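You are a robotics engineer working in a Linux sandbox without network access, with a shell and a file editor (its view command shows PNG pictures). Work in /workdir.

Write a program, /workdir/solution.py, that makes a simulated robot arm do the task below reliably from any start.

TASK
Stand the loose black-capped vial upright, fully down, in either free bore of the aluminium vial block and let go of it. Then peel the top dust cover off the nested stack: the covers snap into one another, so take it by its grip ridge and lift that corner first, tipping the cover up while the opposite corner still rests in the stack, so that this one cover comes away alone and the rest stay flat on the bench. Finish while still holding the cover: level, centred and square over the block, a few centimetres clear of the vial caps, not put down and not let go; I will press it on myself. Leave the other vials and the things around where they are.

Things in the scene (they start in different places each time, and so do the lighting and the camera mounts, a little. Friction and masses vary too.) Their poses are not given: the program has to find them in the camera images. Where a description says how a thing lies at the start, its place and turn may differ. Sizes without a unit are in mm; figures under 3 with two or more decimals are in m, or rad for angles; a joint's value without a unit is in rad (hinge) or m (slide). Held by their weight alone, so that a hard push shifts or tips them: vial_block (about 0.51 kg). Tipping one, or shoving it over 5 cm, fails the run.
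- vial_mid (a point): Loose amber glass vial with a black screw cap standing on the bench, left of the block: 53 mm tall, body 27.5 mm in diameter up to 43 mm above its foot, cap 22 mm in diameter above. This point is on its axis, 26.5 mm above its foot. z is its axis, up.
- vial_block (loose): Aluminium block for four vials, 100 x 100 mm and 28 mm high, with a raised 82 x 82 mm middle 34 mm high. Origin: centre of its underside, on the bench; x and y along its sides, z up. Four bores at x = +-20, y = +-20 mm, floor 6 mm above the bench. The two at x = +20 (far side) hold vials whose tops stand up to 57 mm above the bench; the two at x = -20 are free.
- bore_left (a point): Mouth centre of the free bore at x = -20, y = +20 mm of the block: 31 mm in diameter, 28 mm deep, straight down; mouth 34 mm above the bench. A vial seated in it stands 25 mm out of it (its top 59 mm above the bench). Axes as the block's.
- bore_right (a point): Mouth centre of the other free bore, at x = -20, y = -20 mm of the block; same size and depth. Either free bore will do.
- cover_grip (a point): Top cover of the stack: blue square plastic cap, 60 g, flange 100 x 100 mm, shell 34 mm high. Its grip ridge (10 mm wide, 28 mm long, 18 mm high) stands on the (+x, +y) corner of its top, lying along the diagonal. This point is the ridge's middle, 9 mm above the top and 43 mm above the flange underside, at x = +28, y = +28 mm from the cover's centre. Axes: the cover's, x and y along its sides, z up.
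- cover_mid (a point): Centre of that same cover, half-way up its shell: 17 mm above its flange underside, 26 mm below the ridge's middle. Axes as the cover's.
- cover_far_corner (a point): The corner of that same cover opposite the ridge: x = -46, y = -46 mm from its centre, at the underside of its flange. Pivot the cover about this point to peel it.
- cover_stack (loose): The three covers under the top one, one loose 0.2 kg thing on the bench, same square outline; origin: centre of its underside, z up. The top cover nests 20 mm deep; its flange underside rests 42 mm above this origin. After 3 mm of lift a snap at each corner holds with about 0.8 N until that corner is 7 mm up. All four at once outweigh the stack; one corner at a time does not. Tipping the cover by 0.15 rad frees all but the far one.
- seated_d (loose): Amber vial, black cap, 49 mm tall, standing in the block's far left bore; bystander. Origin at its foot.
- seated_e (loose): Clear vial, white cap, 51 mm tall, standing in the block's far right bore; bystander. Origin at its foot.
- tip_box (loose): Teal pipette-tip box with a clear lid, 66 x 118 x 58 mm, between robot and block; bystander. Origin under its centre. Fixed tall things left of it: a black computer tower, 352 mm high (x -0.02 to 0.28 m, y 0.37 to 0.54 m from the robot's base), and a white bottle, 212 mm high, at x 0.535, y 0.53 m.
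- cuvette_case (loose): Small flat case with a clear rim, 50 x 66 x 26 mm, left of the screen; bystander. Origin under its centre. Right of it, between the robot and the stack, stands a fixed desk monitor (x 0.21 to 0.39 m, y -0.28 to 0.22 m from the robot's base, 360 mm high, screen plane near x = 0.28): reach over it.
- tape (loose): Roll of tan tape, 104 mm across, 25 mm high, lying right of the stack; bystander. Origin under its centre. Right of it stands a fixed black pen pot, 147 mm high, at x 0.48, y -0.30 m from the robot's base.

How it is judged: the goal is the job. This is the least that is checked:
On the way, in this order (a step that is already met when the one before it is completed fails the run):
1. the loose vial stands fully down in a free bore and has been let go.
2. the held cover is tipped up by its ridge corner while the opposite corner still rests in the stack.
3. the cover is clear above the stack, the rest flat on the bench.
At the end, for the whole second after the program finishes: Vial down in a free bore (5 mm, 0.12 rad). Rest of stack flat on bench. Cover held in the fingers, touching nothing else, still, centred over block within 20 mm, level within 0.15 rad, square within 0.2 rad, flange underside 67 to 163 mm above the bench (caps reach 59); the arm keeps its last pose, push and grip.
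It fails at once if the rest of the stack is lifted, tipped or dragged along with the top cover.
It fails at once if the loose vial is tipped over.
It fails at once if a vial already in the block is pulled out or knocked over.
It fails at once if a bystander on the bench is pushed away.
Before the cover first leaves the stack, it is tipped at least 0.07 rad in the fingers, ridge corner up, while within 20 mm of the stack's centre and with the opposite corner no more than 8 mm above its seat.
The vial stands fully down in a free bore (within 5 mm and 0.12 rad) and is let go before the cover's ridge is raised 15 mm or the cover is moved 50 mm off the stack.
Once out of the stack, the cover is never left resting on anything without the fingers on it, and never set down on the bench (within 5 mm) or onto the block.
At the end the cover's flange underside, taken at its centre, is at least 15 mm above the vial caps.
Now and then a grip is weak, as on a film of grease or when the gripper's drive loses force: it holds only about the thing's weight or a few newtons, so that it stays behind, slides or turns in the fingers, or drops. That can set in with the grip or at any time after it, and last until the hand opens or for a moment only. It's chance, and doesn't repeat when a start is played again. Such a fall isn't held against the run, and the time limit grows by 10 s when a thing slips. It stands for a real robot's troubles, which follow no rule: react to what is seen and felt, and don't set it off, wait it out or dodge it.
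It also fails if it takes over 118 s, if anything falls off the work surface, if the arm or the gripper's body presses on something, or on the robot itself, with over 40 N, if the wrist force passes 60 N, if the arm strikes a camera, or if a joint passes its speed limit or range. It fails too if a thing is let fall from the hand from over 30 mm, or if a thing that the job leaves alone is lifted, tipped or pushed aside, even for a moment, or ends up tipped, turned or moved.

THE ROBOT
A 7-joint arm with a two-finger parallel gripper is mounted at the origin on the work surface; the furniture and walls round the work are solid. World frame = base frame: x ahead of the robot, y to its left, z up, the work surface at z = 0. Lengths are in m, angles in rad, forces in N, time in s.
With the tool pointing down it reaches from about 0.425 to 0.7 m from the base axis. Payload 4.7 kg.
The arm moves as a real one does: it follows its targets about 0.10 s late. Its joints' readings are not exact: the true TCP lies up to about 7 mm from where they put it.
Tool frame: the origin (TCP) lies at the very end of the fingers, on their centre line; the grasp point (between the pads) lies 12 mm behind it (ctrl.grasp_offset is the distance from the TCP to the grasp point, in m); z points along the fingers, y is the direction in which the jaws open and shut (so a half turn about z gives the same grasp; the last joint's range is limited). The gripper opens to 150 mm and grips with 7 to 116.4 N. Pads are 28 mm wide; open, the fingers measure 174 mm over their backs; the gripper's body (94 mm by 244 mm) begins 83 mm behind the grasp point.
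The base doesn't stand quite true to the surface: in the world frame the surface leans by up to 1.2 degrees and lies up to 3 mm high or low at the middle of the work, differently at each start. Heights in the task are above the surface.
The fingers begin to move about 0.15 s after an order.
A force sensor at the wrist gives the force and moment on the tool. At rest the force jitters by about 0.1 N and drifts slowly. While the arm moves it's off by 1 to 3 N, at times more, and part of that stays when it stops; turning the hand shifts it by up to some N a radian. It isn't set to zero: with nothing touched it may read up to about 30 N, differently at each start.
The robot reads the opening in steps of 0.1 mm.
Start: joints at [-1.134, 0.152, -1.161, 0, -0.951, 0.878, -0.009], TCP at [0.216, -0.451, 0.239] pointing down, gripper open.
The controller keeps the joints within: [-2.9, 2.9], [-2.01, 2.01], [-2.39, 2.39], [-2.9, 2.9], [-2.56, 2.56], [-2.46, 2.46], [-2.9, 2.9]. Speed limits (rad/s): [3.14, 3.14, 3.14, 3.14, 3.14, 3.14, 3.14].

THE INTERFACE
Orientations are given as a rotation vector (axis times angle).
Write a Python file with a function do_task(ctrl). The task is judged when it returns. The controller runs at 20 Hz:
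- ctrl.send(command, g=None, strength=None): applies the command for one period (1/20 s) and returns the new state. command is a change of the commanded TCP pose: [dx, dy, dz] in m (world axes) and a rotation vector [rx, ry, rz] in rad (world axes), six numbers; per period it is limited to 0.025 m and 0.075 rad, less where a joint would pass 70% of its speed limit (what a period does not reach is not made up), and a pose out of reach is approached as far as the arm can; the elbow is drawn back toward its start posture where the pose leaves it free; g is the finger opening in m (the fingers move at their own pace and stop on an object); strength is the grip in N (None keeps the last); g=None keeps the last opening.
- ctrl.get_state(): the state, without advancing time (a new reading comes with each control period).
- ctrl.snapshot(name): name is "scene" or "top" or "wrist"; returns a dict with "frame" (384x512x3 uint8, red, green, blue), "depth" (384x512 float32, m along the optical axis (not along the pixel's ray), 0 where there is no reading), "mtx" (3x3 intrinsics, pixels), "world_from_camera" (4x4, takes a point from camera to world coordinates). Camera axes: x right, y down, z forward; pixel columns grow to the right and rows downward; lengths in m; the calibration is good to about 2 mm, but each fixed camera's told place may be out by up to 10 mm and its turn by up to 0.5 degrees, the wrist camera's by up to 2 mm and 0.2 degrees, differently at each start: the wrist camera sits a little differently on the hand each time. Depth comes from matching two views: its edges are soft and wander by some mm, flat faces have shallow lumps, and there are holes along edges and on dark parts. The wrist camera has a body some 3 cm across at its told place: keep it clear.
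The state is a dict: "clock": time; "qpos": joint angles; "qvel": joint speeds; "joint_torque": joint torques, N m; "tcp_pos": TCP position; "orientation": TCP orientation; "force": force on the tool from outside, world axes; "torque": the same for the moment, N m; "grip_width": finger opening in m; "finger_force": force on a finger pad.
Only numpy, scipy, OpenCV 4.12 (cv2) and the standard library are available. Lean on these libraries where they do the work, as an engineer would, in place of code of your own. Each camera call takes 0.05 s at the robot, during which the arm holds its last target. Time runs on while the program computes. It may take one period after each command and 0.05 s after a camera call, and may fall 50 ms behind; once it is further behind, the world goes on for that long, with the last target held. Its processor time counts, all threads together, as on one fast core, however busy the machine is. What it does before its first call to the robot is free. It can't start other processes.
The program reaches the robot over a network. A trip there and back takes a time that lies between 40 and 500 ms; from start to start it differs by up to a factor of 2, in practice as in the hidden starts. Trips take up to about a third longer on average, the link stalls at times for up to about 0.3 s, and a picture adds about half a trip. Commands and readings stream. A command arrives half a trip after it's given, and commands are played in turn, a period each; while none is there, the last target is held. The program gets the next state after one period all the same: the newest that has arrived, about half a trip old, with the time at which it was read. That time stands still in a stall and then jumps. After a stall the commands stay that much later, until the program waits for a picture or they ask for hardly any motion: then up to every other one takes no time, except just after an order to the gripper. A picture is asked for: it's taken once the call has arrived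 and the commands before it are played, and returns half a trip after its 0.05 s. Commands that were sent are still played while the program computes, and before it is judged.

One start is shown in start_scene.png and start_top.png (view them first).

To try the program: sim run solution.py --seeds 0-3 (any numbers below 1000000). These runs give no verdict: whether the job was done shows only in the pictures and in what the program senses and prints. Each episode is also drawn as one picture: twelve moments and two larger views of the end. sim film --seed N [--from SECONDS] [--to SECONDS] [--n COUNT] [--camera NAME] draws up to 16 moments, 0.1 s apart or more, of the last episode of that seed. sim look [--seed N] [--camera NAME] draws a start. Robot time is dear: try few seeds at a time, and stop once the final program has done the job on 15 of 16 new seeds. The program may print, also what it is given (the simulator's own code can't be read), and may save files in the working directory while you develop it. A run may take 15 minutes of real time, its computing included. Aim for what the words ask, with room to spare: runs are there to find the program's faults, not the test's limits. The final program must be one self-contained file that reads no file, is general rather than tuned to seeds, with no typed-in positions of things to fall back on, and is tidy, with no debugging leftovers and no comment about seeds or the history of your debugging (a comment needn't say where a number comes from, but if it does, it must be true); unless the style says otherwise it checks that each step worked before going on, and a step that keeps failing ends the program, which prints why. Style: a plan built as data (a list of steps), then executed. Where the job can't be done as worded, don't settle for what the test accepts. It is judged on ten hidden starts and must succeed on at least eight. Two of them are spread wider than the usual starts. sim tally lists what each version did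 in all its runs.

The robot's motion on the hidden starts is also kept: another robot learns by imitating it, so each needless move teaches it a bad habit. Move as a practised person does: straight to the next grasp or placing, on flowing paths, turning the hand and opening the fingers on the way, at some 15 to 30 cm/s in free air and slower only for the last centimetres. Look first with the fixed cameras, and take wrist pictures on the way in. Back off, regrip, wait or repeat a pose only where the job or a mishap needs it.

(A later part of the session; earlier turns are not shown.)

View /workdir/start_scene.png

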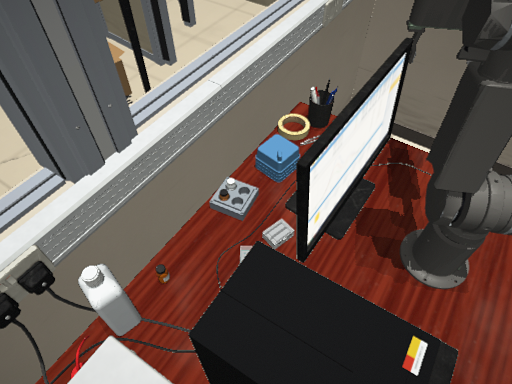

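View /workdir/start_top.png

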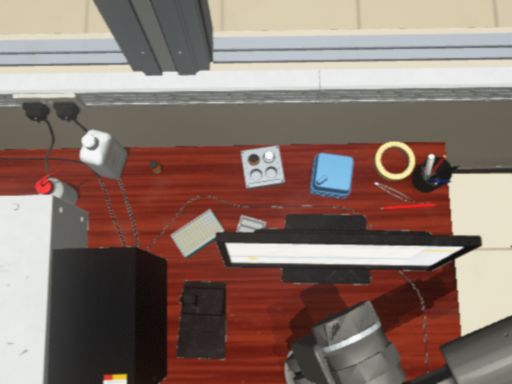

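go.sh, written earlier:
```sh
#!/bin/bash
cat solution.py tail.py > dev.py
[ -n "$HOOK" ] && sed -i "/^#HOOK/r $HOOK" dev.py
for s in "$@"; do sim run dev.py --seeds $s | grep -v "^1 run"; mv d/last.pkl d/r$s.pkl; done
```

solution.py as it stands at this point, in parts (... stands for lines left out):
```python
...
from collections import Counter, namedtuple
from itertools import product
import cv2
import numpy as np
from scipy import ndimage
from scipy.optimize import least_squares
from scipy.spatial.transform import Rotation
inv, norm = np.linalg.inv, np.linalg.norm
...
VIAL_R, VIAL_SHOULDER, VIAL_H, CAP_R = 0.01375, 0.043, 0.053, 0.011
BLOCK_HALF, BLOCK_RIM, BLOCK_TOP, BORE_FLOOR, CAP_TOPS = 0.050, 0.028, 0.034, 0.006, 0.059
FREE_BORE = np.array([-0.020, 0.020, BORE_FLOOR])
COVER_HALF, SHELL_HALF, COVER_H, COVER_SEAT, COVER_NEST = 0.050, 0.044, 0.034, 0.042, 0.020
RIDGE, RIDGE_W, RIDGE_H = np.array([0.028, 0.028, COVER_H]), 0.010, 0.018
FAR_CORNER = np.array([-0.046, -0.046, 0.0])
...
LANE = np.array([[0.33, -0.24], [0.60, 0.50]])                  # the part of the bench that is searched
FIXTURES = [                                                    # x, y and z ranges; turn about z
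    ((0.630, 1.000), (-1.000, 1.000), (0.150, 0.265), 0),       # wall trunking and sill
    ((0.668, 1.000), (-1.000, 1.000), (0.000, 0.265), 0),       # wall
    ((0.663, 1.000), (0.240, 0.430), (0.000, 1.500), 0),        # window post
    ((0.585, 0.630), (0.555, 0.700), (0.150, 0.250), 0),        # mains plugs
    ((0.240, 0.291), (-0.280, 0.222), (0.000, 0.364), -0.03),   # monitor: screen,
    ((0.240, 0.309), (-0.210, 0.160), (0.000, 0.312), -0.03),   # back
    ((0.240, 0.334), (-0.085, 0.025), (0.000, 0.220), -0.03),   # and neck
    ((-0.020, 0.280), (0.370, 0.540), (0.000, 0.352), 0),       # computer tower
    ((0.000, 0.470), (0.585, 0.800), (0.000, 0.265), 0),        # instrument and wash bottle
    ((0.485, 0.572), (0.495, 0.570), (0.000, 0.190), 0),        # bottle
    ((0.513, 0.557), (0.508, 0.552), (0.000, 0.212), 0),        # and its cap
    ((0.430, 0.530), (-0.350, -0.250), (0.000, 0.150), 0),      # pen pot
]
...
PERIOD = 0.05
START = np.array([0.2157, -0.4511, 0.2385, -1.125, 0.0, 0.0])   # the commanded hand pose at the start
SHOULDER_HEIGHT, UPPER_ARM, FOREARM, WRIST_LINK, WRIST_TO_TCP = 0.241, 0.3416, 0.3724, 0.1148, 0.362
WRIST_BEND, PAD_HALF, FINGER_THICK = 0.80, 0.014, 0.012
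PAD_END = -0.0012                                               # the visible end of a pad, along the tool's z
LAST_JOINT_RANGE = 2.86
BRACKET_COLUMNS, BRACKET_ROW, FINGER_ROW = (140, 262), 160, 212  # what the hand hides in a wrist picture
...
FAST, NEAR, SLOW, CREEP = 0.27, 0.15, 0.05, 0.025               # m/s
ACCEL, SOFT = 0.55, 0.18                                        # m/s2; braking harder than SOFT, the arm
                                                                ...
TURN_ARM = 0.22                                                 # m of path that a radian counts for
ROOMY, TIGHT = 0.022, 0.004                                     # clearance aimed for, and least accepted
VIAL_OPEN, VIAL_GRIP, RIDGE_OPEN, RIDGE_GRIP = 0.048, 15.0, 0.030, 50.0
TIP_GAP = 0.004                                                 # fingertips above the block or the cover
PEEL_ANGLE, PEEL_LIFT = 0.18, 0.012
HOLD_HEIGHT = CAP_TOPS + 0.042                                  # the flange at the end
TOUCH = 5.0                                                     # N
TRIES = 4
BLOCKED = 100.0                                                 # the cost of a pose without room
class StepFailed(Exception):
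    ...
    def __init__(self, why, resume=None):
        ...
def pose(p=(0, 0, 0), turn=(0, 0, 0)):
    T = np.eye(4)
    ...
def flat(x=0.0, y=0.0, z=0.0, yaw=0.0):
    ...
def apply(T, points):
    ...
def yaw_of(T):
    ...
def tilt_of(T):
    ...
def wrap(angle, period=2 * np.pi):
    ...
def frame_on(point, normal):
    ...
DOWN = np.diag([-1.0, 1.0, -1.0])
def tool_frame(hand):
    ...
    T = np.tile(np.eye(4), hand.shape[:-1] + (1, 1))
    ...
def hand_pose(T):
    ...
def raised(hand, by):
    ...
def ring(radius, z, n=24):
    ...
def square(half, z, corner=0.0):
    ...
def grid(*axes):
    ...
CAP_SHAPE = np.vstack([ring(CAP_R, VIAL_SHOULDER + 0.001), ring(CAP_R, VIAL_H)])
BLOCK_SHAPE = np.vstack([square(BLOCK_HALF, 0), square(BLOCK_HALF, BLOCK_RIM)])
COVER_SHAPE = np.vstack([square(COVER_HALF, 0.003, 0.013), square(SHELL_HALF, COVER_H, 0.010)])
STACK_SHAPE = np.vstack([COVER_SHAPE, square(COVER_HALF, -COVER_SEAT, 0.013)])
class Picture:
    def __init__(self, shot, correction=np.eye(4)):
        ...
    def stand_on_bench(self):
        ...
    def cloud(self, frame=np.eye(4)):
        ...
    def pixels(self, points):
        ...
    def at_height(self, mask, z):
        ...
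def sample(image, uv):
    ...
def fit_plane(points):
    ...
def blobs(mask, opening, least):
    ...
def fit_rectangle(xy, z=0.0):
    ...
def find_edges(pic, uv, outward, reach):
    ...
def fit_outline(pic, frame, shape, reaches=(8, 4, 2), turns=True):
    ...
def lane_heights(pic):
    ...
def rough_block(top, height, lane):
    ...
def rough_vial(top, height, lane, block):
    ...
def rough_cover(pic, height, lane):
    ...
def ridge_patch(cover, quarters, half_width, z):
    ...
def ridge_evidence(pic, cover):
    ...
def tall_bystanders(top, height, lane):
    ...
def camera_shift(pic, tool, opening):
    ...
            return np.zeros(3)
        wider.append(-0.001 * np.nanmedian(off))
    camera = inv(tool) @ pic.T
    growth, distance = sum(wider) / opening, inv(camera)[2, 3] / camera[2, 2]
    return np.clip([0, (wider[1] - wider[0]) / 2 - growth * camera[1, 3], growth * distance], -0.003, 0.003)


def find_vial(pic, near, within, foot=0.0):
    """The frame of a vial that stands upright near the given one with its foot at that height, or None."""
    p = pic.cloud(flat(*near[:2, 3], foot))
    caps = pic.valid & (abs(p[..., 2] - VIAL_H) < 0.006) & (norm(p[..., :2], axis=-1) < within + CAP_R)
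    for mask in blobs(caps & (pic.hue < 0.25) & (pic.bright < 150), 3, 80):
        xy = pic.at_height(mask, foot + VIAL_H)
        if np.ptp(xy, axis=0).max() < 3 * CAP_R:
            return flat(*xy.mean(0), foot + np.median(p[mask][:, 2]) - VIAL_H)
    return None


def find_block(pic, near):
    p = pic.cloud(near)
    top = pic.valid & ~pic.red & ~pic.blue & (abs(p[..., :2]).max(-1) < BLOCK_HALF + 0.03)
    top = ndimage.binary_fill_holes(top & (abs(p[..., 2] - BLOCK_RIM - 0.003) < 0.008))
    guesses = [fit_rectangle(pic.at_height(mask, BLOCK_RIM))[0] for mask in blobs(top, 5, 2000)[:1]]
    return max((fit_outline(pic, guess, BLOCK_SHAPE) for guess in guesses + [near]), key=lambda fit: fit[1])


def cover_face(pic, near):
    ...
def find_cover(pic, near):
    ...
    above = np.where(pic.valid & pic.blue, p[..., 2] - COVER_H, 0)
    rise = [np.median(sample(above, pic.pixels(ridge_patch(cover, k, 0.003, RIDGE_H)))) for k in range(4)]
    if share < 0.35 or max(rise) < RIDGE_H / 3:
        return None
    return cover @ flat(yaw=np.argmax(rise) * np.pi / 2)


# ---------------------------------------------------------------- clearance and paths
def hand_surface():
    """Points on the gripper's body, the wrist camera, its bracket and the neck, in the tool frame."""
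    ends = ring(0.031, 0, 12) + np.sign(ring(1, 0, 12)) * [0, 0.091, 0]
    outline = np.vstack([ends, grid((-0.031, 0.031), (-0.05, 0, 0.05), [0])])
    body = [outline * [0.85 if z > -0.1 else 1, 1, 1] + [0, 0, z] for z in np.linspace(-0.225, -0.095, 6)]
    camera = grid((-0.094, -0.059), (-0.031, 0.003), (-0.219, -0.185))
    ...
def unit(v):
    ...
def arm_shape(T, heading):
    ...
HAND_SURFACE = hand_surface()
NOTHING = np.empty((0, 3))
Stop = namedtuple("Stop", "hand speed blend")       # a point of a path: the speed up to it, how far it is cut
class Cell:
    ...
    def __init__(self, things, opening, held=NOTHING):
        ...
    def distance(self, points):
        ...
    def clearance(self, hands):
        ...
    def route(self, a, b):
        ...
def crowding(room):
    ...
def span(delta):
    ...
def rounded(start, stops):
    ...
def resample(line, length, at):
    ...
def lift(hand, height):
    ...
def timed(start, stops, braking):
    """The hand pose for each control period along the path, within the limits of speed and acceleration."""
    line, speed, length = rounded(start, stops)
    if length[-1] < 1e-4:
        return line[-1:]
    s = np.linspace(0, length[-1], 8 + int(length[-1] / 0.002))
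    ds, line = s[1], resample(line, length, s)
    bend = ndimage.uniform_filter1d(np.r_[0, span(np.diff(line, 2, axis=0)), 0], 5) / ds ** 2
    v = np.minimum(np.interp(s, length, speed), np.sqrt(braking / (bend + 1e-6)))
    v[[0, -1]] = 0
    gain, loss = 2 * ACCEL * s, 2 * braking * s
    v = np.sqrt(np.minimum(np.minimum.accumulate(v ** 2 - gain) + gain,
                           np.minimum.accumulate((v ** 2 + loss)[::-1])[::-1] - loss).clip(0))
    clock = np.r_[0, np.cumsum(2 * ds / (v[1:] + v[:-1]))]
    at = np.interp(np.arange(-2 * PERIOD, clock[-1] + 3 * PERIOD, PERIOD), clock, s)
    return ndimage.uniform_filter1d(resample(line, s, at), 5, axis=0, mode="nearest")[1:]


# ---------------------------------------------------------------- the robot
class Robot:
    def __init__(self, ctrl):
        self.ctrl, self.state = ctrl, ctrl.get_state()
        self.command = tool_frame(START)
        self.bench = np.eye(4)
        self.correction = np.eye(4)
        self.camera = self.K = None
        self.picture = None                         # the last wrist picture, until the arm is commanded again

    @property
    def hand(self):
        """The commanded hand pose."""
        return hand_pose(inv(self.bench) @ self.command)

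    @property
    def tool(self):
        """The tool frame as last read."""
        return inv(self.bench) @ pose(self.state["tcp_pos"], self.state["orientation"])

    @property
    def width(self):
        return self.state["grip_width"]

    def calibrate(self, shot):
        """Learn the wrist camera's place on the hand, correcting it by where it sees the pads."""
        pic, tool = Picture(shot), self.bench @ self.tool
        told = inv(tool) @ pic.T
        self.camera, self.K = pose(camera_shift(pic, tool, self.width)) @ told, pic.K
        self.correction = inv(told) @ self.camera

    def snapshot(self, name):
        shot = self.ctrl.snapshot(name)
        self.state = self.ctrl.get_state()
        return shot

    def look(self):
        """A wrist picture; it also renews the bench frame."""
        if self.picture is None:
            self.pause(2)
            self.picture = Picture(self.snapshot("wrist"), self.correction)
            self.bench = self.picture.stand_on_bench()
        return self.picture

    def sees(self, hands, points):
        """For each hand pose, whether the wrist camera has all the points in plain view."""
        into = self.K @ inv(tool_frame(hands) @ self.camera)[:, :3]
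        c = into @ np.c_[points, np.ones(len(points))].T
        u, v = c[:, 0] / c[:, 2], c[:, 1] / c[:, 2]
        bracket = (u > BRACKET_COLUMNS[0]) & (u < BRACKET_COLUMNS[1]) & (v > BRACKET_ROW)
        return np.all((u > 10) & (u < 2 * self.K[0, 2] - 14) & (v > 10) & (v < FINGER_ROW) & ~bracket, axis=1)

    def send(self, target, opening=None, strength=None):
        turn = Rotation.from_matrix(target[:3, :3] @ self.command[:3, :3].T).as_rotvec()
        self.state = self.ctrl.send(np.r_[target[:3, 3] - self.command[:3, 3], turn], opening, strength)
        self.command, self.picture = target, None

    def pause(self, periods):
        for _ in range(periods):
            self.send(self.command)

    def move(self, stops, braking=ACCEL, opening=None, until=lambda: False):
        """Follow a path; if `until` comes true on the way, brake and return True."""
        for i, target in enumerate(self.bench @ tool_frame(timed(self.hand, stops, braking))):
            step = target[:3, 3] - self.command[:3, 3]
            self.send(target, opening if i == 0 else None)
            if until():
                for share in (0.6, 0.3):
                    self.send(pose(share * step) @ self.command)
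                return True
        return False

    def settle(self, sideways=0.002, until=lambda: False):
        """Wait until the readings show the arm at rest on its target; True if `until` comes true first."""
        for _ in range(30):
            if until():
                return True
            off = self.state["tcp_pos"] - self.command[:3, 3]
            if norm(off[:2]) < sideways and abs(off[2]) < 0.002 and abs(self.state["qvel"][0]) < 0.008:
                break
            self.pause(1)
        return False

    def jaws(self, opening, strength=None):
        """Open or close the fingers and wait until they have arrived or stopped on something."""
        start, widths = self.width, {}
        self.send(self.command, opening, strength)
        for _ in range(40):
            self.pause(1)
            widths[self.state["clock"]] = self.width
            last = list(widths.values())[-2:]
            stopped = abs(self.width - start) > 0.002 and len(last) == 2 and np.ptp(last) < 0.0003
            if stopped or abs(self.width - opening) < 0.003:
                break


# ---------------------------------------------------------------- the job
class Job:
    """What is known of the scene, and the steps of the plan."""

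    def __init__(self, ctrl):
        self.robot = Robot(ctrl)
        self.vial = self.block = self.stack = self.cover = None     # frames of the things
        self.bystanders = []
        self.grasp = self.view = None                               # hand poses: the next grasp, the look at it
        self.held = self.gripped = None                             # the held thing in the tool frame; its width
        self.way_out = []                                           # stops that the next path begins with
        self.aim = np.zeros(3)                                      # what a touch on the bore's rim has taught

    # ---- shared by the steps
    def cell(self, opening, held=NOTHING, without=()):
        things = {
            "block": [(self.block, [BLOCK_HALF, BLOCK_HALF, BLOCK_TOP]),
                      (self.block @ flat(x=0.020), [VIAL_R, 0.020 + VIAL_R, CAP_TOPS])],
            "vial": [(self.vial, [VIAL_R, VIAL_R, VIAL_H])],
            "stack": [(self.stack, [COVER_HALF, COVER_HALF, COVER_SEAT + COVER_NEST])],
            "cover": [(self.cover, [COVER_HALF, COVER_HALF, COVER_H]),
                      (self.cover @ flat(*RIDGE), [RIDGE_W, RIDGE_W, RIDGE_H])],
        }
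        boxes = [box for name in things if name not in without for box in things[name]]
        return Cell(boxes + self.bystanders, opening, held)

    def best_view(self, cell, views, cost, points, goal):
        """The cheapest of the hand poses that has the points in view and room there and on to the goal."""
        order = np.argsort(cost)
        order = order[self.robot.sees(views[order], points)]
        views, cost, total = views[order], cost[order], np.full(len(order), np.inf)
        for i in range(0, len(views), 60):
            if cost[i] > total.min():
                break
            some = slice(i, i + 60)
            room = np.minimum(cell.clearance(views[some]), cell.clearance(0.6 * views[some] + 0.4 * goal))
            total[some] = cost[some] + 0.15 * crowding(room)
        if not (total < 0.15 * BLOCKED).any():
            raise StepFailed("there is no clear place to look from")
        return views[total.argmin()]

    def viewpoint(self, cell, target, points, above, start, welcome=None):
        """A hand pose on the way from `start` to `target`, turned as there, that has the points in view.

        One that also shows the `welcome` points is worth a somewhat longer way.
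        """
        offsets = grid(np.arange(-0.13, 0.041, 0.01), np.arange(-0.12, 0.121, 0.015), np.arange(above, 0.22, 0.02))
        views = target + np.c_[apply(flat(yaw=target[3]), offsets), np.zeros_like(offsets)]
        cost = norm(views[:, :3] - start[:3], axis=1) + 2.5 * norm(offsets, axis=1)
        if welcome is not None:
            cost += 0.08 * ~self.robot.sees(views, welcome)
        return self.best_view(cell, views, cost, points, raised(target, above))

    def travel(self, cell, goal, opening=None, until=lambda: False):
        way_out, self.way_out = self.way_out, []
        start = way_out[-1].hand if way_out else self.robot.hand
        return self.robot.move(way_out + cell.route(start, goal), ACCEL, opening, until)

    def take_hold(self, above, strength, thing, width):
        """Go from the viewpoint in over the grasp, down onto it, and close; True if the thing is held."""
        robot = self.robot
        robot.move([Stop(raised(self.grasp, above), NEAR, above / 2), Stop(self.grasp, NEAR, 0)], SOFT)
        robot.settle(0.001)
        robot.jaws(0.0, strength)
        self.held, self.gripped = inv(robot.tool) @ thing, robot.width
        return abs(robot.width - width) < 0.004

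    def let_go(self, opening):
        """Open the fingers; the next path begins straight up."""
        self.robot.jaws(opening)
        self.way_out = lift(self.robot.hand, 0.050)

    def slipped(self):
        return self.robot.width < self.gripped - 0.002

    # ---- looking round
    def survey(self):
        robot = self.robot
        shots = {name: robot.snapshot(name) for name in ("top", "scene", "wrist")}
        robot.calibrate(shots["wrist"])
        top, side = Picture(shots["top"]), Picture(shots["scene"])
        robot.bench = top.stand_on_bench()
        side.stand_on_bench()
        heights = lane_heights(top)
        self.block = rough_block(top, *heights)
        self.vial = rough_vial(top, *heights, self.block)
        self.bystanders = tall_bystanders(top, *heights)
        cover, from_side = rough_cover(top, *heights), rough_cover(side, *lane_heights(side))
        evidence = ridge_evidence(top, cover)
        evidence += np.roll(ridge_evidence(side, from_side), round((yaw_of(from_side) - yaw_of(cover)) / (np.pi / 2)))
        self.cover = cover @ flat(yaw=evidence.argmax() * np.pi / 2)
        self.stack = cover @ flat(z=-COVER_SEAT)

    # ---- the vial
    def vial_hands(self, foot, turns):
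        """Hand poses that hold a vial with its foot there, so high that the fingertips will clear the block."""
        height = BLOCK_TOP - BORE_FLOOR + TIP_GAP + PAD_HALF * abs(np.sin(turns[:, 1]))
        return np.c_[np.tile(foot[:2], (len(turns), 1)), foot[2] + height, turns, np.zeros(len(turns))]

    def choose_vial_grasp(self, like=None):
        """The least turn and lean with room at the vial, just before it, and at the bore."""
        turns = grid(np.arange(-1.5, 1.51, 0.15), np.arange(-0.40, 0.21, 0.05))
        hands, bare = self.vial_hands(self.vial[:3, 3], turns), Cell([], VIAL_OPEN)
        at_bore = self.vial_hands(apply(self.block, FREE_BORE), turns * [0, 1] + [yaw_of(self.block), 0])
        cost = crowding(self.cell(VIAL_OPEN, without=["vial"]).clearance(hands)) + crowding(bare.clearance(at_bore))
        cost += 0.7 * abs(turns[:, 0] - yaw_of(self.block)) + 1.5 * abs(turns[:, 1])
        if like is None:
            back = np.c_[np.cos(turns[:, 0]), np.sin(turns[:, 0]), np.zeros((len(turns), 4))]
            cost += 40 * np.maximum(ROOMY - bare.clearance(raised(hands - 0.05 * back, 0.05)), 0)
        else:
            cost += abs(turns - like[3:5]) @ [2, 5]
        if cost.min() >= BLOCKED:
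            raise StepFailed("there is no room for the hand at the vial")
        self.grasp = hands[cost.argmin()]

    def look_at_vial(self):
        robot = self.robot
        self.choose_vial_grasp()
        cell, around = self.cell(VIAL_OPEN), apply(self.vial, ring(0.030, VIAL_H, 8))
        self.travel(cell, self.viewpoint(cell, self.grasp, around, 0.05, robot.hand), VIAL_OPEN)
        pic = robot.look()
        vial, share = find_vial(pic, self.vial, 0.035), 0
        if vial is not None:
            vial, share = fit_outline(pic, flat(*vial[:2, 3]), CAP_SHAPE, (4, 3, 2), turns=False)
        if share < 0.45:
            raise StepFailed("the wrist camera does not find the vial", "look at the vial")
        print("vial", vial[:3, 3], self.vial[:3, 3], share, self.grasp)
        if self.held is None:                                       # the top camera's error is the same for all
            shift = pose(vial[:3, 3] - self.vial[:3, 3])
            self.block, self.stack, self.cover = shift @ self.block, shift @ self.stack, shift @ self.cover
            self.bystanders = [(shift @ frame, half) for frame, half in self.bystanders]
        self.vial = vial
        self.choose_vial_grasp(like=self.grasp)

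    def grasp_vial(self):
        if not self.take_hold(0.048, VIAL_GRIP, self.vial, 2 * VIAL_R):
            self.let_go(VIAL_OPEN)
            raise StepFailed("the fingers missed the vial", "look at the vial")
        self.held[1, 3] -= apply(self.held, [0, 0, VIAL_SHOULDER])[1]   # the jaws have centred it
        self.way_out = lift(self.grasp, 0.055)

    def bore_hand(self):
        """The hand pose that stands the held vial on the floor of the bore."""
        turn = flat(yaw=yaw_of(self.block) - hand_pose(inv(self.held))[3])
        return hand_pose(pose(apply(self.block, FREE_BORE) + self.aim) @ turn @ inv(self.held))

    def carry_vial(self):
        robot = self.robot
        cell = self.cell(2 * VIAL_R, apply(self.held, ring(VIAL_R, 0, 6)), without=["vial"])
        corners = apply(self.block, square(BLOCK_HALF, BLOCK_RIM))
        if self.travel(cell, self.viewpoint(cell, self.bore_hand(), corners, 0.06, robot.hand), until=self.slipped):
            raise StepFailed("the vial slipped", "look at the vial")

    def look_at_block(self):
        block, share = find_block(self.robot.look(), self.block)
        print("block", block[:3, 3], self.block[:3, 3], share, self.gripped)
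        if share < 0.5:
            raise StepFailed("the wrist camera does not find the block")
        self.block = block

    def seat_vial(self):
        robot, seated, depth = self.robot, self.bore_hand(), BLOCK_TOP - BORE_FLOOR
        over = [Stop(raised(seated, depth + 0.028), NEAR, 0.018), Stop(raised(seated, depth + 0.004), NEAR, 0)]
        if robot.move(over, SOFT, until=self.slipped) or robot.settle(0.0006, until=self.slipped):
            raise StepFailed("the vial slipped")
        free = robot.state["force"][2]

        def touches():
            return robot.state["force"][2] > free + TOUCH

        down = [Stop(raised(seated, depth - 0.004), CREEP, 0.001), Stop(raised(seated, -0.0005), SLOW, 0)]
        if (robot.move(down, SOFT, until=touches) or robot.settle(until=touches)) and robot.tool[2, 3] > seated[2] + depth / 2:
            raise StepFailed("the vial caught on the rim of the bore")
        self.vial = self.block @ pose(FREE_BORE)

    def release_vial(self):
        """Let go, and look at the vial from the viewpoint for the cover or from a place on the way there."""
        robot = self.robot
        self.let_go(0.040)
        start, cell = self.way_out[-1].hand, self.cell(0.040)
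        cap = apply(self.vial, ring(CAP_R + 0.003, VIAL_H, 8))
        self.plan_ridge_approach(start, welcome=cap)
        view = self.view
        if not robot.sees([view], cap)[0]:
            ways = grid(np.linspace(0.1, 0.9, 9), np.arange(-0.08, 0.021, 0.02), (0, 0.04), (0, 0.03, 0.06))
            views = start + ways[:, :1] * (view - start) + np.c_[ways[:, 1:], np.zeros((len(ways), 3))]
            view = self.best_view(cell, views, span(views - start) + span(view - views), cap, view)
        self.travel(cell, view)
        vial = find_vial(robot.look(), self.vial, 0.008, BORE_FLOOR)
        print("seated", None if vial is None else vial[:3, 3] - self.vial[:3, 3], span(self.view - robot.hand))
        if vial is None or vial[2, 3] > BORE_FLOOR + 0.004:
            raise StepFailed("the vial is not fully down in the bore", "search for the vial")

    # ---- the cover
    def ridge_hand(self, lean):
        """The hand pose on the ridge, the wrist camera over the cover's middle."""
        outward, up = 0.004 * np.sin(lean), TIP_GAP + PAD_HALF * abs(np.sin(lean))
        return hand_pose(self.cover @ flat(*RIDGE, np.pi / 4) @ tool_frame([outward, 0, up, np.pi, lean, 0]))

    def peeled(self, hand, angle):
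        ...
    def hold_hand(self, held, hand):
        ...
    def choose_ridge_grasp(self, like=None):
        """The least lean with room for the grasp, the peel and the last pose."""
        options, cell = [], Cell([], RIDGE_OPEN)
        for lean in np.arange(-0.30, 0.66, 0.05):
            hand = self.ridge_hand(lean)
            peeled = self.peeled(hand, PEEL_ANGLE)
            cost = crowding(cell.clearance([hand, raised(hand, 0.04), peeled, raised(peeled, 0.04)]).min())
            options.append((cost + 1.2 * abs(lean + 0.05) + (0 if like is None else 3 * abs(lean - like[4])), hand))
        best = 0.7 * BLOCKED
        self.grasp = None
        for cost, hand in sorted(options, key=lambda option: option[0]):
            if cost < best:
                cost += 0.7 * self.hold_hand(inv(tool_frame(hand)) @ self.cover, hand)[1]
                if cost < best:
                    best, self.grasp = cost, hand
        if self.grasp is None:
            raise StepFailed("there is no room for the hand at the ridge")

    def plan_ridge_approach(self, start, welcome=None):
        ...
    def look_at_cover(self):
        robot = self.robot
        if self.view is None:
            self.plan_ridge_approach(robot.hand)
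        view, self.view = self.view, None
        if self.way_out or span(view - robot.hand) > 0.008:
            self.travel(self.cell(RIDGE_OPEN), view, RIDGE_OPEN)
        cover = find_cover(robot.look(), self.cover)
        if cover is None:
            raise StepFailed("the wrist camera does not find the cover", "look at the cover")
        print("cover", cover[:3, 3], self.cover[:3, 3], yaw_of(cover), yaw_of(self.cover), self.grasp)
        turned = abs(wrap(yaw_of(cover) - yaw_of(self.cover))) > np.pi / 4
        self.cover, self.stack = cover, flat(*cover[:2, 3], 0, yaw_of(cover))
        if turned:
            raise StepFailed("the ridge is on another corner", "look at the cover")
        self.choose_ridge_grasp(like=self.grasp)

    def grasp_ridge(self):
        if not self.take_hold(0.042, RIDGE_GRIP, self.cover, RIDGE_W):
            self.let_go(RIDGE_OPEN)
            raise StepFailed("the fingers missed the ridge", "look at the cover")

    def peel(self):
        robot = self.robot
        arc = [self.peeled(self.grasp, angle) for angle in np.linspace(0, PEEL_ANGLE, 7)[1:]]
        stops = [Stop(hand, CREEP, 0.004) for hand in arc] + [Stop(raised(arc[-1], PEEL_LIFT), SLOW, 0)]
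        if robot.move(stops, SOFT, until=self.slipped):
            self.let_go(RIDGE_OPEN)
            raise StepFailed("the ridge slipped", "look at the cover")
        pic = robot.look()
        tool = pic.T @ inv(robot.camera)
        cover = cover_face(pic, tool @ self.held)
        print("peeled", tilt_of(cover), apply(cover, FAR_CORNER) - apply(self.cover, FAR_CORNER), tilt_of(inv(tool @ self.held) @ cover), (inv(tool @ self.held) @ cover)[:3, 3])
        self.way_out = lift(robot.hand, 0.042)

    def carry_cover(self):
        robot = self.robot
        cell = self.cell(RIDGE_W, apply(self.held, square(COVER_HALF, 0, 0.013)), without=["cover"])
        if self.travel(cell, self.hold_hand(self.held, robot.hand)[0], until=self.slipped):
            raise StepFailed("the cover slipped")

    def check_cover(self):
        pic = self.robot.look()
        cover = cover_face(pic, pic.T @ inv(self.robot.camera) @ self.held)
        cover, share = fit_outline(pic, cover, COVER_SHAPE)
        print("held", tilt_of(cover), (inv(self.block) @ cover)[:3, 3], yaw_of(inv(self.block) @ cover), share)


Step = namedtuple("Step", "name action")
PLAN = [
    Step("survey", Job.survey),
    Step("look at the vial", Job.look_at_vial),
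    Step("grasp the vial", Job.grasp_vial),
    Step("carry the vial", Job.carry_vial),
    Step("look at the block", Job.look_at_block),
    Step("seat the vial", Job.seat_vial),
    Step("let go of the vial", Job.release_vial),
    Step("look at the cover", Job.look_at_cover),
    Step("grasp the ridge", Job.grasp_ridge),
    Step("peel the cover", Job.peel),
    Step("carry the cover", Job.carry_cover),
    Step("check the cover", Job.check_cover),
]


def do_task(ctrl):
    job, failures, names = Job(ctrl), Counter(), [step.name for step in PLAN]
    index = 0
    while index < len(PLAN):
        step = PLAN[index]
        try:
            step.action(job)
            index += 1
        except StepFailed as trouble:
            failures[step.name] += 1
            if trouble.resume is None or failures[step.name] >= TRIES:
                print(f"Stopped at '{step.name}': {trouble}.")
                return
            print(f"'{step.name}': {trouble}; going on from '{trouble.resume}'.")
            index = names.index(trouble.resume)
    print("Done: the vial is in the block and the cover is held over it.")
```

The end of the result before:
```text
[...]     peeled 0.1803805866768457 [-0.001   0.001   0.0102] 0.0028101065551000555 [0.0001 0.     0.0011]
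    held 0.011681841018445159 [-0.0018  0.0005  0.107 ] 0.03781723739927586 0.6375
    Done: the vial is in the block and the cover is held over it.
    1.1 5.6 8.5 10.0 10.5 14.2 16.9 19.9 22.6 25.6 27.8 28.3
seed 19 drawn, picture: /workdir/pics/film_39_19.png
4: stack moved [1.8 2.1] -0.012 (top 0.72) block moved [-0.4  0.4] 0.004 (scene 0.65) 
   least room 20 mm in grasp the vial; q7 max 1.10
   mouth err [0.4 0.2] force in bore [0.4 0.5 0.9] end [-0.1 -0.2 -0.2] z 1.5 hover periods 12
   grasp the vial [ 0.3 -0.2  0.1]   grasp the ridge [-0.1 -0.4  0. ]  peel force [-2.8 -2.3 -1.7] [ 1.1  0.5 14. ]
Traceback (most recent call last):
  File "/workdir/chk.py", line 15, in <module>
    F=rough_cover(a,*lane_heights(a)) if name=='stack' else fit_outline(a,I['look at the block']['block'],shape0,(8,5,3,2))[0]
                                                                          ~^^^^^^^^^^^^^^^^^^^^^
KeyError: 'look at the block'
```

```bash
cd /workdir; python3 - <<'E'
import pickle,numpy as np
for n in (9,23,4,20,6):
    log,pics,info=pickle.load(open(f'd/r{n}.pkl','rb'))
    w=[(round(l[1]['grip_width']*1e3,1),round(l[1]['finger_force'],1)) for l in log if l[0] in('grasp the vial','carry the vial') and l[1]['grip_width']<.046]
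    print(n,w[:22])
E
python3 chk.py 17 20 19; sim film --seed 9 --from 9.0 --to 9.6 --n 4 --camera wrist
```

```text
9 [(45.5, 0.0), (37.5, 0.0), (29.4, 0.0), (22.7, 12.1), (22.7, 12.2), (22.7, 12.1), (22.7, 12.1), (22.7, 12.1), (22.7, 12.1), (22.7, 12.1), (22.7, 12.1), (22.7, 12.1), (22.7, 12.1), (26.3, 0.0), (33.2, 0.0), (42.1, 0.0), (41.9, 0.0), (32.8, 0.0), (22.8, 15.0), (22.8, 12.3), (22.8, 12.3), (22.8, 12.2)]
23 [(44.4, 0.0), (34.4, 0.0), (22.3, 12.2), (22.3, 12.3), (22.3, 12.2), (22.3, 12.2), (21.5, 6.2), (21.8, 1.2), (21.8, 0.7), (21.8, 0.6), (21.8, 0.6), (24.3, 0.0), (30.7, 0.0), (40.2, 0.0), (44.1, 0.0), (43.2, 0.0), (34.4, 0.0), (24.1, 0.5), (22.7, 12.6), (22.7, 12.6), (22.7, 12.6), (22.7, 12.6)]
4 [(32.8, 0.0), (24.3, 14.6), (24.3, 14.5), (24.3, 14.5), (24.3, 14.5), (24.3, 14.5), (24.3, 14.5), (24.3, 14.5), (24.3, 14.5), (24.3, 14.5), (24.3, 14.5), (24.3, 14.5), (24.3, 14.5), (24.3, 14.5), (24.3, 14.5), (24.3, 14.5), (24.3, 14.5), (24.3, 14.5), (24.3, 14.5), (24.3, 14.5), (24.3, 14.5), (24.3, 14.5)]
20 [(32.8, 0.0), (25.7, 15.0), (25.7, 15.0), (25.7, 15.0), (25.7, 15.0), (25.7, 15.0), (25.7, 15.0), (25.7, 15.0), (25.7, 15.0), (25.7, 15.0), (25.7, 15.0), (25.7, 15.0), (25.7, 15.0), (25.7, 15.0), (25.7, 15.0), (25.7, 15.0), (25.7, 15.0), (25.7, 15.0), (25.7, 15.0), (25.7, 15.0), (25.7, 15.0), (25.7, 15.0)]
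6 [(45.5, 0.0), (37.5, 0.0), (31.1, 0.0), (31.1, 0.0), (25.2, 15.9), (25.0, 15.0), (25.0, 15.0), (25.0, 15.0), (25.0, 15.0), (25.0, 15.0), (25.0, 15.0), (25.0, 15.0), (25.0, 15.0), (25.0, 15.0), (25.0, 15.0), (25.0, 15.0), (25.0, 15.0), (25.0, 15.0), (25.0, 15.0), (25.0, 15.0), (25.0, 15.0), (25.0, 15.0)]
17: stack moved [-0.5  2. ] 0.000 (top 0.72) block moved [0.8 0.5] -0.000 (scene 0.69) 
   least room 17 mm in grasp the vial; q7 max 2.09
   mouth err [ 0.1 -0.4] force in bore [0.5 0.7 0.5] end [-0.   0.2 -0.1] z 0.8 hover periods 12
   grasp the vial [0.1 0.2 0.1]   grasp the ridge [0.1 0.  0.1]  peel force [-1.  -1.1 -2. ] [1.5 1.6 6.9]
20: stack moved [-0.7  1.4] -0.008 (scene 0.70) block moved [-0.1  0.3] 0.003 (scene 0.64) 
   least room 17 mm in look at the vial; q7 max 2.15
   mouth err [-0.2  0.5] force in bore [0.6 0.5 0.6] end [-0.1 -0.5  0.1] z 1.8 hover periods 13
   grasp the vial [-0.1  0.6  0.1]   grasp the ridge [-0.   0.2  0. ]  peel force [-0.8 -1.1 -2.4] [0.6 0.9 8.7]
19: stack moved [-1.8 -1.2] -0.009 (top 1.00) block moved [-0.3 -0.3] 0.001 (scene 0.63) 
   least room 16 mm in look at the cover; q7 max 2.77
   mouth err [-0.7 -0.7] force in bore [0.6 0.7 1. ] end [ 0.2  0.3 -0.3] z 1.3 hover periods 17
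   grasp the vial [-0.1  0.3  0. ]   grasp the ridge [0.1 0.  0.1]  peel force [-1.6 -0.6 -2.1] [1.3 1.8 8. ]
picture: /workdir/pics/part_1_9.png
```

```bash
cd /workdir; python3 - <<'E'
s=open('solution.py').read()
def rep(a,b):
    global s
    assert s.count(a)==1,a
    s=s.replace(a,b)
def between(a,b,new):
    global s
    i=s.index(a);j=s.index(b,i) if b else len(s);s=s[:i]+new+s[j:]
rep("TRIES = 4\n","RIM_SEARCH = 0.0015 * np.array([[0, 0, 0], [0, 1, 0], [0, -1, 0], [1, 0, 0], [-1, 0, 0]])\nTRIES = 5\n")
rep("        self.aim = np.zeros(3)                                      # what a touch on the bore's rim has taught\n","        self.rim_touches = 0\n        self.in_stack = True                                        # whether the top cover still nests in the stack\n")
rep("self.held = self.gripped = None                             # the held thing in the tool frame; its width","self.held = None                                            # the held thing in the tool frame\n        self.gripped = self.pad_force = None                        # the readings when it was taken")
between("    def take_hold","    # ---- looking round",'''    def take_hold(self, above, strength, thing):
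        """Go from the viewpoint in over the grasp, down onto it, and close the fingers."""
        robot = self.robot
        robot.move([Stop(raised(self.grasp, above), NEAR, above / 2), Stop(self.grasp, NEAR, 0)], SOFT)
        robot.settle(0.001)
        robot.jaws(0.0, strength)
        self.held, self.gripped, self.pad_force = inv(robot.tool) @ thing, robot.width, strength

    def let_go(self, opening):
        """Open the fingers; the next path begins straight up."""
        self.robot.jaws(opening)
        self.way_out = lift(self.robot.hand, 0.050)

    def slipped(self):
        return self.robot.width < self.gripped - 0.002

    def grip_failing(self):
        return self.slipped() or self.robot.state["finger_force"] < 0.3 * self.pad_force

    def touch_guard(self, force=TOUCH):
        """A test for whether the hand is pushed up by that much more than it is now."""
        free = self.robot.state["force"][2]
        return lambda: self.robot.state["force"][2] > free + force

    def overview(self, xy, opening):
        """A wrist picture from high up of the bench round a place."""
        robot = self.robot
        centre, cell = np.r_[min(xy[0], 0.49), xy[1], 0], self.cell(opening)
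        self.way_out = self.way_out or lift(robot.hand, 0.030)
        target = np.r_[centre + [0, 0, 0.12], robot.hand[3], 0, 0]
        self.travel(cell, self.viewpoint(cell, target, centre + ring(0.10, 0.03, 8), 0.05, robot.hand), opening)
        return robot.look()

''')
between("    def vial_hands","    def choose_vial_grasp",'''    def vial_hands(self, foot, turns):
        """Hand poses, one for each heading and lean, that hold a vial with its foot there.

        The pads take the body below its shoulder, yet so high that the fingertips will clear the block.
        A leaning hand takes it nearer the pads' lower corner.
        """
        heading, lean = turns.T
        aside = -PAD_HALF * np.sin(lean)
        height = BLOCK_TOP - BORE_FLOOR + TIP_GAP + abs(aside * np.tan(lean)) + 0.003 * abs(lean)
        return np.c_[foot + np.c_[aside * np.cos(heading), aside * np.sin(heading), height], turns, 0 * lean]

''')
rep('''does not find the vial", "look at the vial")''','''does not find the vial", "search for the vial")''')
between("    def grasp_vial","    def release_vial",'''    def grasp_vial(self):
        self.take_hold(0.048, VIAL_GRIP, self.vial)
        if not 2 * CAP_R - 0.002 < self.gripped < 2 * VIAL_R + 0.002 or self.grip_failing():
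            self.let_go(VIAL_OPEN)
            raise StepFailed("the fingers have no firm hold of the vial", "look at the vial")
        self.held[1, 3] -= apply(self.held, [0, 0, VIAL_SHOULDER])[1]   # the jaws have centred it
        self.way_out = lift(self.grasp, 0.055)

    def bore_hand(self):
        """The hand pose that stands the held vial on the floor of the bore, as far as the fingertips allow."""
        foot = apply(self.block, FREE_BORE + RIM_SEARCH[self.rim_touches % len(RIM_SEARCH)])
        turn = flat(yaw=yaw_of(self.block) - hand_pose(inv(self.held))[3])
        hand = hand_pose(pose(foot) @ turn @ inv(self.held))
        hand[2] = max(hand[2] - 0.0005, BLOCK_TOP + 0.75 * TIP_GAP + PAD_HALF * abs(np.sin(hand[4])))
        return hand

    def carry_vial(self):
        robot = self.robot
        cell = self.cell(2 * VIAL_R, apply(self.held, ring(VIAL_R, 0, 6)), without=["vial"])
        corners = apply(self.block, square(BLOCK_HALF, BLOCK_RIM))
        if self.travel(cell, self.viewpoint(cell, self.bore_hand(), corners, 0.06, robot.hand), until=self.grip_failing):
            raise StepFailed("the vial is slipping", "save the vial")

    def look_at_block(self):
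        pic = self.robot.look()
        if self.slipped():
            raise StepFailed("the vial is slipping", "save the vial")
        block, share = find_block(pic, self.block)
        print("block", block[:3, 3], self.block[:3, 3], share, self.gripped, self.robot.state["finger_force"])
        if share < 0.5:
            raise StepFailed("the wrist camera does not find the block", "carry the vial")
        self.block = block

    def seat_vial(self):
        robot, seated, depth = self.robot, self.bore_hand(), BLOCK_TOP - BORE_FLOOR
        high, hover = raised(seated, depth + 0.028), raised(seated, depth + 0.004)
        over = [Stop(hover, NEAR, 0)]
        if norm(robot.hand[:2] - seated[:2]) > 0.005:
            over.insert(0, Stop(high, NEAR, 0.018))
        if robot.move(over, SOFT, until=self.slipped) or robot.settle(0.0006, until=self.slipped):
            raise StepFailed("the vial is slipping", "save the vial")
        touches = self.touch_guard()
        down = [Stop(raised(seated, depth - 0.004), CREEP, 0.001), Stop(seated, SLOW, 0)]
        if robot.move(down, SOFT, until=touches) or robot.settle(until=touches):
            if robot.tool[2, 3] > seated[2] + depth / 2:
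                self.rim_touches += 1
                robot.move([Stop(hover, SLOW, 0)], SOFT)
                raise StepFailed("the vial caught on the rim of the bore", "seat the vial")
        self.vial = self.block @ pose(FREE_BORE)

''')
rep('''    # ---- the cover
''','''    def save_vial(self):
        """After a slip: fetch the vial anew, set it back for a fresh grip, or carry on if the bore is nearer."""
        robot = self.robot
        robot.settle(0.005)
        back, ahead = (norm(robot.hand[:2] - place[:2]) for place in (self.grasp, apply(self.block, FREE_BORE)))
        if robot.width < CAP_R:
            return "look at the vial" if back < 0.05 else "search for the vial"
        sunk = VIAL_SHOULDER + 0.002 - inv(self.held)[2, 3] if self.slipped() else 0
        if back > ahead:
            self.held, self.gripped, self.pad_force = self.held @ flat(z=-sunk), robot.width, 0
            return "carry the vial" if ahead > 0.02 else "seat the vial"
        down = raised(self.grasp, sunk)
        over = raised(down, max(robot.hand[2] - down[2], 0))
        robot.move([Stop(over, NEAR, 0.01), Stop(down, SLOW, 0)], SOFT, until=lambda: robot.width < CAP_R)
        robot.settle()
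        self.let_go(VIAL_OPEN)
        return "look at the vial"

    def search_vial(self):
        """Find a lost vial: in a free bore, or standing on the bench."""
        pic = self.overview(self.vial[:2, 3] if self.held is None else self.robot.hand[:2], VIAL_OPEN)
        for side in (1, -1):
            vial = find_vial(pic, self.block @ pose(FREE_BORE * [1, side, 1]), 0.008, BORE_FLOOR)
            if vial is not None and vial[2, 3] < BORE_FLOOR + 0.004:
                self.vial, self.view = vial, None
                return "look at the cover"
        vial = find_vial(pic, self.vial, 0.5, clear_of=self.block)
        if vial is None:
            raise StepFailed("no upright vial is to be seen, in a free bore or on the bench")
        self.vial = flat(*vial[:2, 3])
        return "look at the vial"

    # ---- the cover
''')
between("def find_vial","def find_block",'''def find_vial(pic, near, within, foot=0.0, clear_of=None):
    """The frame of a vial that stands upright near the given one with its foot at that height, or None."""
    p = pic.cloud(flat(*near[:2, 3], foot))
    caps = pic.valid & (abs(p[..., 2] - VIAL_H) < 0.006) & (norm(p[..., :2], axis=-1) < within + CAP_R)
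    if clear_of is not None:
        caps &= abs(pic.cloud(clear_of)[..., :2]).max(-1) > BLOCK_HALF
    for mask in blobs(caps & (pic.hue < 0.25) & (pic.bright < 150) & ~pic.blue, 3, 80):
        xy, size = pic.at_height(mask, foot + VIAL_H), fit_rectangle(pic.at_height(mask, foot + VIAL_H))[1]
        if 1.2 * CAP_R < size.min() and size.max() < 3 * CAP_R:
            return flat(*xy.mean(0), foot + np.median(p[mask][:, 2]) - VIAL_H)
    return None


''')
rep("xy, size = pic.at_height(mask, foot + VIAL_H), fit_rectangle(pic.at_height(mask, foot + VIAL_H))[1]","xy = pic.at_height(mask, foot + VIAL_H)\n        size = fit_rectangle(xy)[1]")
rep('''# ---------------------------------------------------------------- clearance and paths''','''def stray_cover(pic, stack):
    """The rough frame of the largest blue face that is not part of the rest of the stack, or None."""
    p = pic.cloud(stack)
    on_stack = (abs(p[..., :2]).max(-1) < COVER_HALF + 0.008) & (p[..., 2] < COVER_SEAT + COVER_NEST + 0.006)
    masks = blobs(pic.valid & pic.blue & ~on_stack & (p[..., 2] < 0.14), 5, 1500)
    if not masks:
        return None
    points = pic.cloud()[masks[0]].astype(float)
    face = frame_on(*fit_plane(points))
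    points = apply(inv(face), points)
    return face @ fit_rectangle(points[abs(points[:, 2]) < 0.003, :2], -COVER_H)[0]


# ---------------------------------------------------------------- clearance and paths''')
rep("options, cell = [], Cell([], RIDGE_OPEN)","options = []\n        cell = Cell([], RIDGE_OPEN) if self.in_stack else self.cell(RIDGE_OPEN, without=[\"cover\"])")
rep("peeled = self.peeled(hand, PEEL_ANGLE)","peeled = self.peeled(hand, PEEL_ANGLE * self.in_stack)")
rep('''does not find the cover", "look at the cover")''','''does not find the cover", "search for the cover")''')
rep("        self.cover, self.stack = cover, flat(*cover[:2, 3], 0, yaw_of(cover))\n","        self.cover = cover\n        if self.in_stack and tilt_of(cover) < 0.035:\n            self.stack = flat(*cover[:2, 3], 0, yaw_of(cover))\n")
between("    def grasp_ridge",None,'''    def grasp_ridge(self):
        self.take_hold(0.042, RIDGE_GRIP, self.cover)
        if abs(self.gripped - RIDGE_W) > 0.003 or self.grip_failing():
            self.let_go(RIDGE_OPEN)
            raise StepFailed("the fingers have no firm hold of the ridge", "look at the cover")

    def cover_in_hand(self):
        """Where the wrist camera shows the held cover, and how it has moved in the fingers; None if lost."""
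        pic = self.robot.look()
        expected = pic.T @ inv(self.robot.camera) @ self.held
        cover = None if self.slipped() else cover_face(pic, expected)
        return (None, None) if cover is None else (cover, inv(expected) @ cover)

    def peel(self):
        """Tip the cover about its far corner, then lift that corner just past its snap."""
        robot = self.robot
        angle = max(PEEL_ANGLE - tilt_of(self.cover), 0.05)
        arc = [self.peeled(self.grasp, a) for a in np.linspace(0, angle, 7)[1:]] if self.in_stack else []
        up = raised(arc[-1] if arc else self.grasp, PEEL_LIFT)
        if robot.move([Stop(hand, CREEP, 0.004) for hand in arc] + [Stop(up, SLOW, 0)], SOFT, until=self.grip_failing):
            raise StepFailed("the ridge is slipping", "put the cover back")
        cover, moved = self.cover_in_hand()
        if cover is not None:
            print("peeled", tilt_of(cover), apply(cover, FAR_CORNER) - apply(self.cover, FAR_CORNER), tilt_of(moved), moved[:3, 3])
        if cover is None or self.grip_failing() or tilt_of(moved) > 0.06 or apply(moved, FAR_CORNER)[2] < -0.005:
            raise StepFailed("the cover did not follow the fingers", "put the cover back")
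        self.held, self.in_stack = self.held @ moved, False
        self.way_out = lift(robot.hand, 0.042)

    def carry_cover(self):
        robot = self.robot
        cell = self.cell(RIDGE_W, apply(self.held, square(COVER_HALF, 0, 0.013)), without=["cover"])
        hold, cost = self.hold_hand(self.held, robot.hand)
        if cost >= BLOCKED:
            raise StepFailed("there is no room for the hand to hold the cover level over the block")
        if self.travel(cell, hold, until=self.slipped):
            raise StepFailed("the cover has slipped out", "search for the cover")

    def check_cover(self):
        robot = self.robot
        cover, moved = self.cover_in_hand()
        if cover is None:
            raise StepFailed("the cover has slipped out", "search for the cover")
        fitted, share = fit_outline(robot.look(), cover, COVER_SHAPE, (12, 6, 3, 2))
        if share > 0.35:
            moved, cover = moved @ inv(cover) @ fitted, fitted
        over = inv(self.block) @ cover
        print("held", tilt_of(cover), over[:3, 3], wrap(yaw_of(over), np.pi / 2), share)
        if (tilt_of(over) > 0.06 or norm(over[:2, 3]) > 0.008 or abs(wrap(yaw_of(over), np.pi / 2)) > 0.12
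                or not -0.012 < over[2, 3] - HOLD_HEIGHT < 0.025):
            self.held = self.held @ moved
            robot.send(robot.command, 0.0, 2 * RIDGE_GRIP)
            raise StepFailed("the cover has turned in the fingers", "carry the cover")

    def put_cover_back(self):
        """After a slip, before the cover has come away: lower it to where it lay, for a fresh grip."""
        robot = self.robot
        robot.settle(0.005)
        if not self.slipped():
            robot.send(robot.command, 0.0, VIAL_GRIP)               # lightly, so that it gives before it presses
            robot.move([Stop(self.grasp, CREEP, 0)], SOFT, until=self.slipped)
            robot.settle()
        self.let_go(RIDGE_OPEN)
        return "look at the cover"

    def search_cover(self):
        """Find a lost cover, wherever it has come to lie."""
        place = self.stack if self.in_stack else self.robot.tool @ self.held
        cover = stray_cover(self.overview(place[:2, 3], RIDGE_OPEN), self.stack)
        cover = None if cover is None else find_cover(self.robot.look(), cover)
        if cover is None or tilt_of(cover) > 0.6:
            raise StepFailed("the cover is not to be seen with its ridge up")
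        self.cover, self.view = cover, None
        self.in_stack = norm(apply(inv(self.stack), cover[:3, 3]) - [0, 0, COVER_SEAT]) < 0.020
        return "look at the cover"


# ---------------------------------------------------------------- the plan
Step = namedtuple("Step", "name action")
PLAN = [
    Step("survey", Job.survey),
    Step("look at the vial", Job.look_at_vial),
    Step("grasp the vial", Job.grasp_vial),
    Step("carry the vial", Job.carry_vial),
    Step("look at the block", Job.look_at_block),
    Step("seat the vial", Job.seat_vial),
    Step("let go of the vial", Job.release_vial),
    Step("look at the cover", Job.look_at_cover),
    Step("grasp the ridge", Job.grasp_ridge),
    Step("peel the cover", Job.peel),
    Step("carry the cover", Job.carry_cover),
    Step("check the cover", Job.check_cover),
]
REPAIRS = [                                         # only after a failed step; each names the step to follow it
    Step("save the vial", Job.save_vial),
    Step("search for the vial", Job.search_vial),
    Step("put the cover back", Job.put_cover_back),
    Step("search for the cover", Job.search_cover),
]


def do_task(ctrl):
    job, failures = Job(ctrl), Counter()
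    actions = dict(PLAN + REPAIRS)
    after = {step.name: following.name for step, following in zip(PLAN, PLAN[1:])}
    name = PLAN[0].name
    while name is not None:
        try:
            name = actions[name](job) or after.get(name)
        except StepFailed as trouble:
            failures[name] += 1
            if trouble.resume is None or failures[name] >= TRIES:
                print(f"Stopped at '{name}': {trouble}.")
                return
            print(f"'{name}': {trouble}; going on with '{trouble.resume}'.")
            name = trouble.resume
    print("Done: the vial is in the block and the cover is held over it.")
''')
open('solution.py','w').write(s)
E
./go.sh 9 23 8 14; python3 chk.py 9 23 8 14
```

```text
seed 9: ran (31.83 s, 0.36 s of it while the program computed)
  peaks (forces smoothed over 0.04 s; joint_speed as a share of its limit): {'wrist_N': 9.24, 'joint_speed': 0.47}
  printed:
    vial [0.4854 0.4523 0.    ] [0.5034 0.453  0.    ] 1.0 [ 0.5046  0.4583  0.0355  1.35   -0.4    -0.    ]
    block [0.5049 0.1641 0.    ] [0.504  0.1645 0.    ] 1.0 0.025283999999999997 14.997178705539227
    seated [-0.0001 -0.0003 -0.0012] 0.09556123905966359
    cover [ 0.5157 -0.0319  0.0417] [ 0.5107 -0.0358  0.042 ] 0.07896174090617394 0.07935999365501943 [ 0.5374 -0.0045  0.0855 -2.2768  0.4     0.    ]
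    peeled 0.18203778667470222 [-0.0014  0.0013  0.0096] 0.0065343587245318465 [0.0002 0.     0.0009]
    held 0.0046162971663044755 [-0.0016  0.0013  0.1043] 0.006322614961067008 0.70625
    Done: the vial is in the block and the cover is held over it.
    1.0 6.5 9.4 11.7 12.3 15.9 19.8 21.4 24.1 27.0 28.8 29.3
seed 9 drawn, picture: /workdir/pics/film_40_9.png
seed 23: ran (18.24 s, 0.28 s of it while the program computed)
  peaks (forces smoothed over 0.04 s; joint_speed as a share of its limit): {'wrist_N': 6.45, 'joint_speed': 0.32}
  printed:
    vial [0.5434 0.4194 0.    ] [0.55   0.4083 0.    ] 1.0 [ 0.553   0.4111  0.0342  0.75   -0.3    -0.    ]
    block [0.4997 0.1234 0.    ] [0.5015 0.1245 0.    ] 1.0 0.024897 14.875282462280666
    Stopped at 'let go of the vial': there is no clear place to look from.
    0.9 5.9 9.0 11.1 11.7 15.2 15.7
seed 23 drawn, picture: /workdir/pics/film_41_23.png
seed 8: ran (30.32 s, 0.31 s of it while the program computed)
  peaks (forces smoothed over 0.04 s; joint_speed as a share of its limit): {'wrist_N': 12.18, 'joint_speed': 0.29}
  printed:
    vial [0.437  0.4173 0.    ] [0.4426 0.4093 0.    ] 1.0 [ 0.4426  0.4093  0.032   0.15   -0.     -0.    ]
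    block [0.4794 0.1033 0.    ] [0.4803 0.1034 0.    ] 1.0 0.025412999999999998 14.999223899803837
    seated [ 0.002   0.0023 -0.0012] 0.003810361875117631
    cover [ 0.5093 -0.0215  0.0419] [ 0.5052 -0.0268  0.042 ] 0.15680603637517812 0.15218116257230585 [ 0.5295  0.0064  0.0855 -2.204   0.4     0.    ]
    peeled 0.18052917347636963 [-0.0011  0.0001  0.0102] 0.0024574442861443465 [0.     0.0001 0.0005]
    held 0.001965992139613671 [-0.0031  0.0022  0.1051] 0.013427401899520741 0.7125
    Done: the vial is in the block and the cover is held over it.
    1.1 6.0 8.8 10.9 11.5 16.0 20.1 20.1 22.8 25.8 27.4 27.9
seed 8 drawn, picture: /workdir/pics/film_42_8.png
seed 14: ran (30.87 s, 0.38 s of it while the program computed)
  peaks (forces smoothed over 0.04 s; joint_speed as a share of its limit): {'wrist_N': 14.09, 'joint_speed': 0.31}
  printed:
    vial [0.5356 0.331  0.    ] [0.5348 0.3382 0.    ] 1.0 [ 0.536   0.3376  0.0324 -0.45   -0.1    -0.    ]
    block [0.4998 0.1322 0.    ] [0.5054 0.1331 0.    ] 0.99375 0.025283999999999997 14.099980536568353
    seated [ 0.0001  0.0024 -0.0006] 0.226641686777446
    cover [ 0.502  -0.0125  0.0415] [ 0.506  -0.0149  0.042 ] 1.573805640598785 1.5795612098484348 [ 0.4779  0.0128  0.0807 -0.7766 -0.05   -0.    ]
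    peeled 0.1781043192541381 [ 0.0001 -0.0014  0.009 ] 0.0014479513636365198 [-0.     -0.     -0.0003]
    held 0.005751934075908412 [-0.0014  0.0012  0.1043] 0.002771147837626664 0.7125
    Done: the vial is in the block and the cover is held over it.
    1.2 5.8 8.9 10.9 11.4 14.8 17.5 19.7 22.7 25.6 27.2 27.9
seed 14 drawn, picture: /workdir/pics/film_43_14.png
9: stack moved [-2.3 -1. ] -0.012 (scene 0.47) block moved [0.2 0.2] 0.001 (scene 0.68) 
   least room 12 mm in grasp the ridge; q7 max 2.29
   mouth err [0.2 0.7] force in bore [0.6 0.4 0.5] end [-0.1 -0.1 -0.4] z 1.9 hover periods 10
   grasp the vial [0.3 0.1 0.1]   grasp the ridge [ 0.3 -0.2  0.2]  peel force [-1.  -0.6 -1.8] [1.1 1.4 6.4]
23: stack moved [ 2. -1.] -0.002 (top 0.77) block moved [-0.4  0. ] -0.007 (scene 0.41) 
   least room 6 mm in grasp the vial; q7 max 0.94
   mouth err [-0.2  0.3] force in bore [0.5 0.4 0.8] end [ 0.1  0.3 -0.5] z 1.2 hover periods 10
   grasp the vial [0.6 0.3 0.4]
Traceback (most recent call last):
  File "/workdir/chk.py", line 28, in <module>
    e=[i for i,l in enumerate(log) if l[0]==st][-1];print('  ',st,(A[e]-C[e])*1e3,end='')
      ~~~~~~~~~~~~~~~~~~~~~~~~~~~~~~~~~~~~~~~~~^^^^
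IndexError: list index out of range
```

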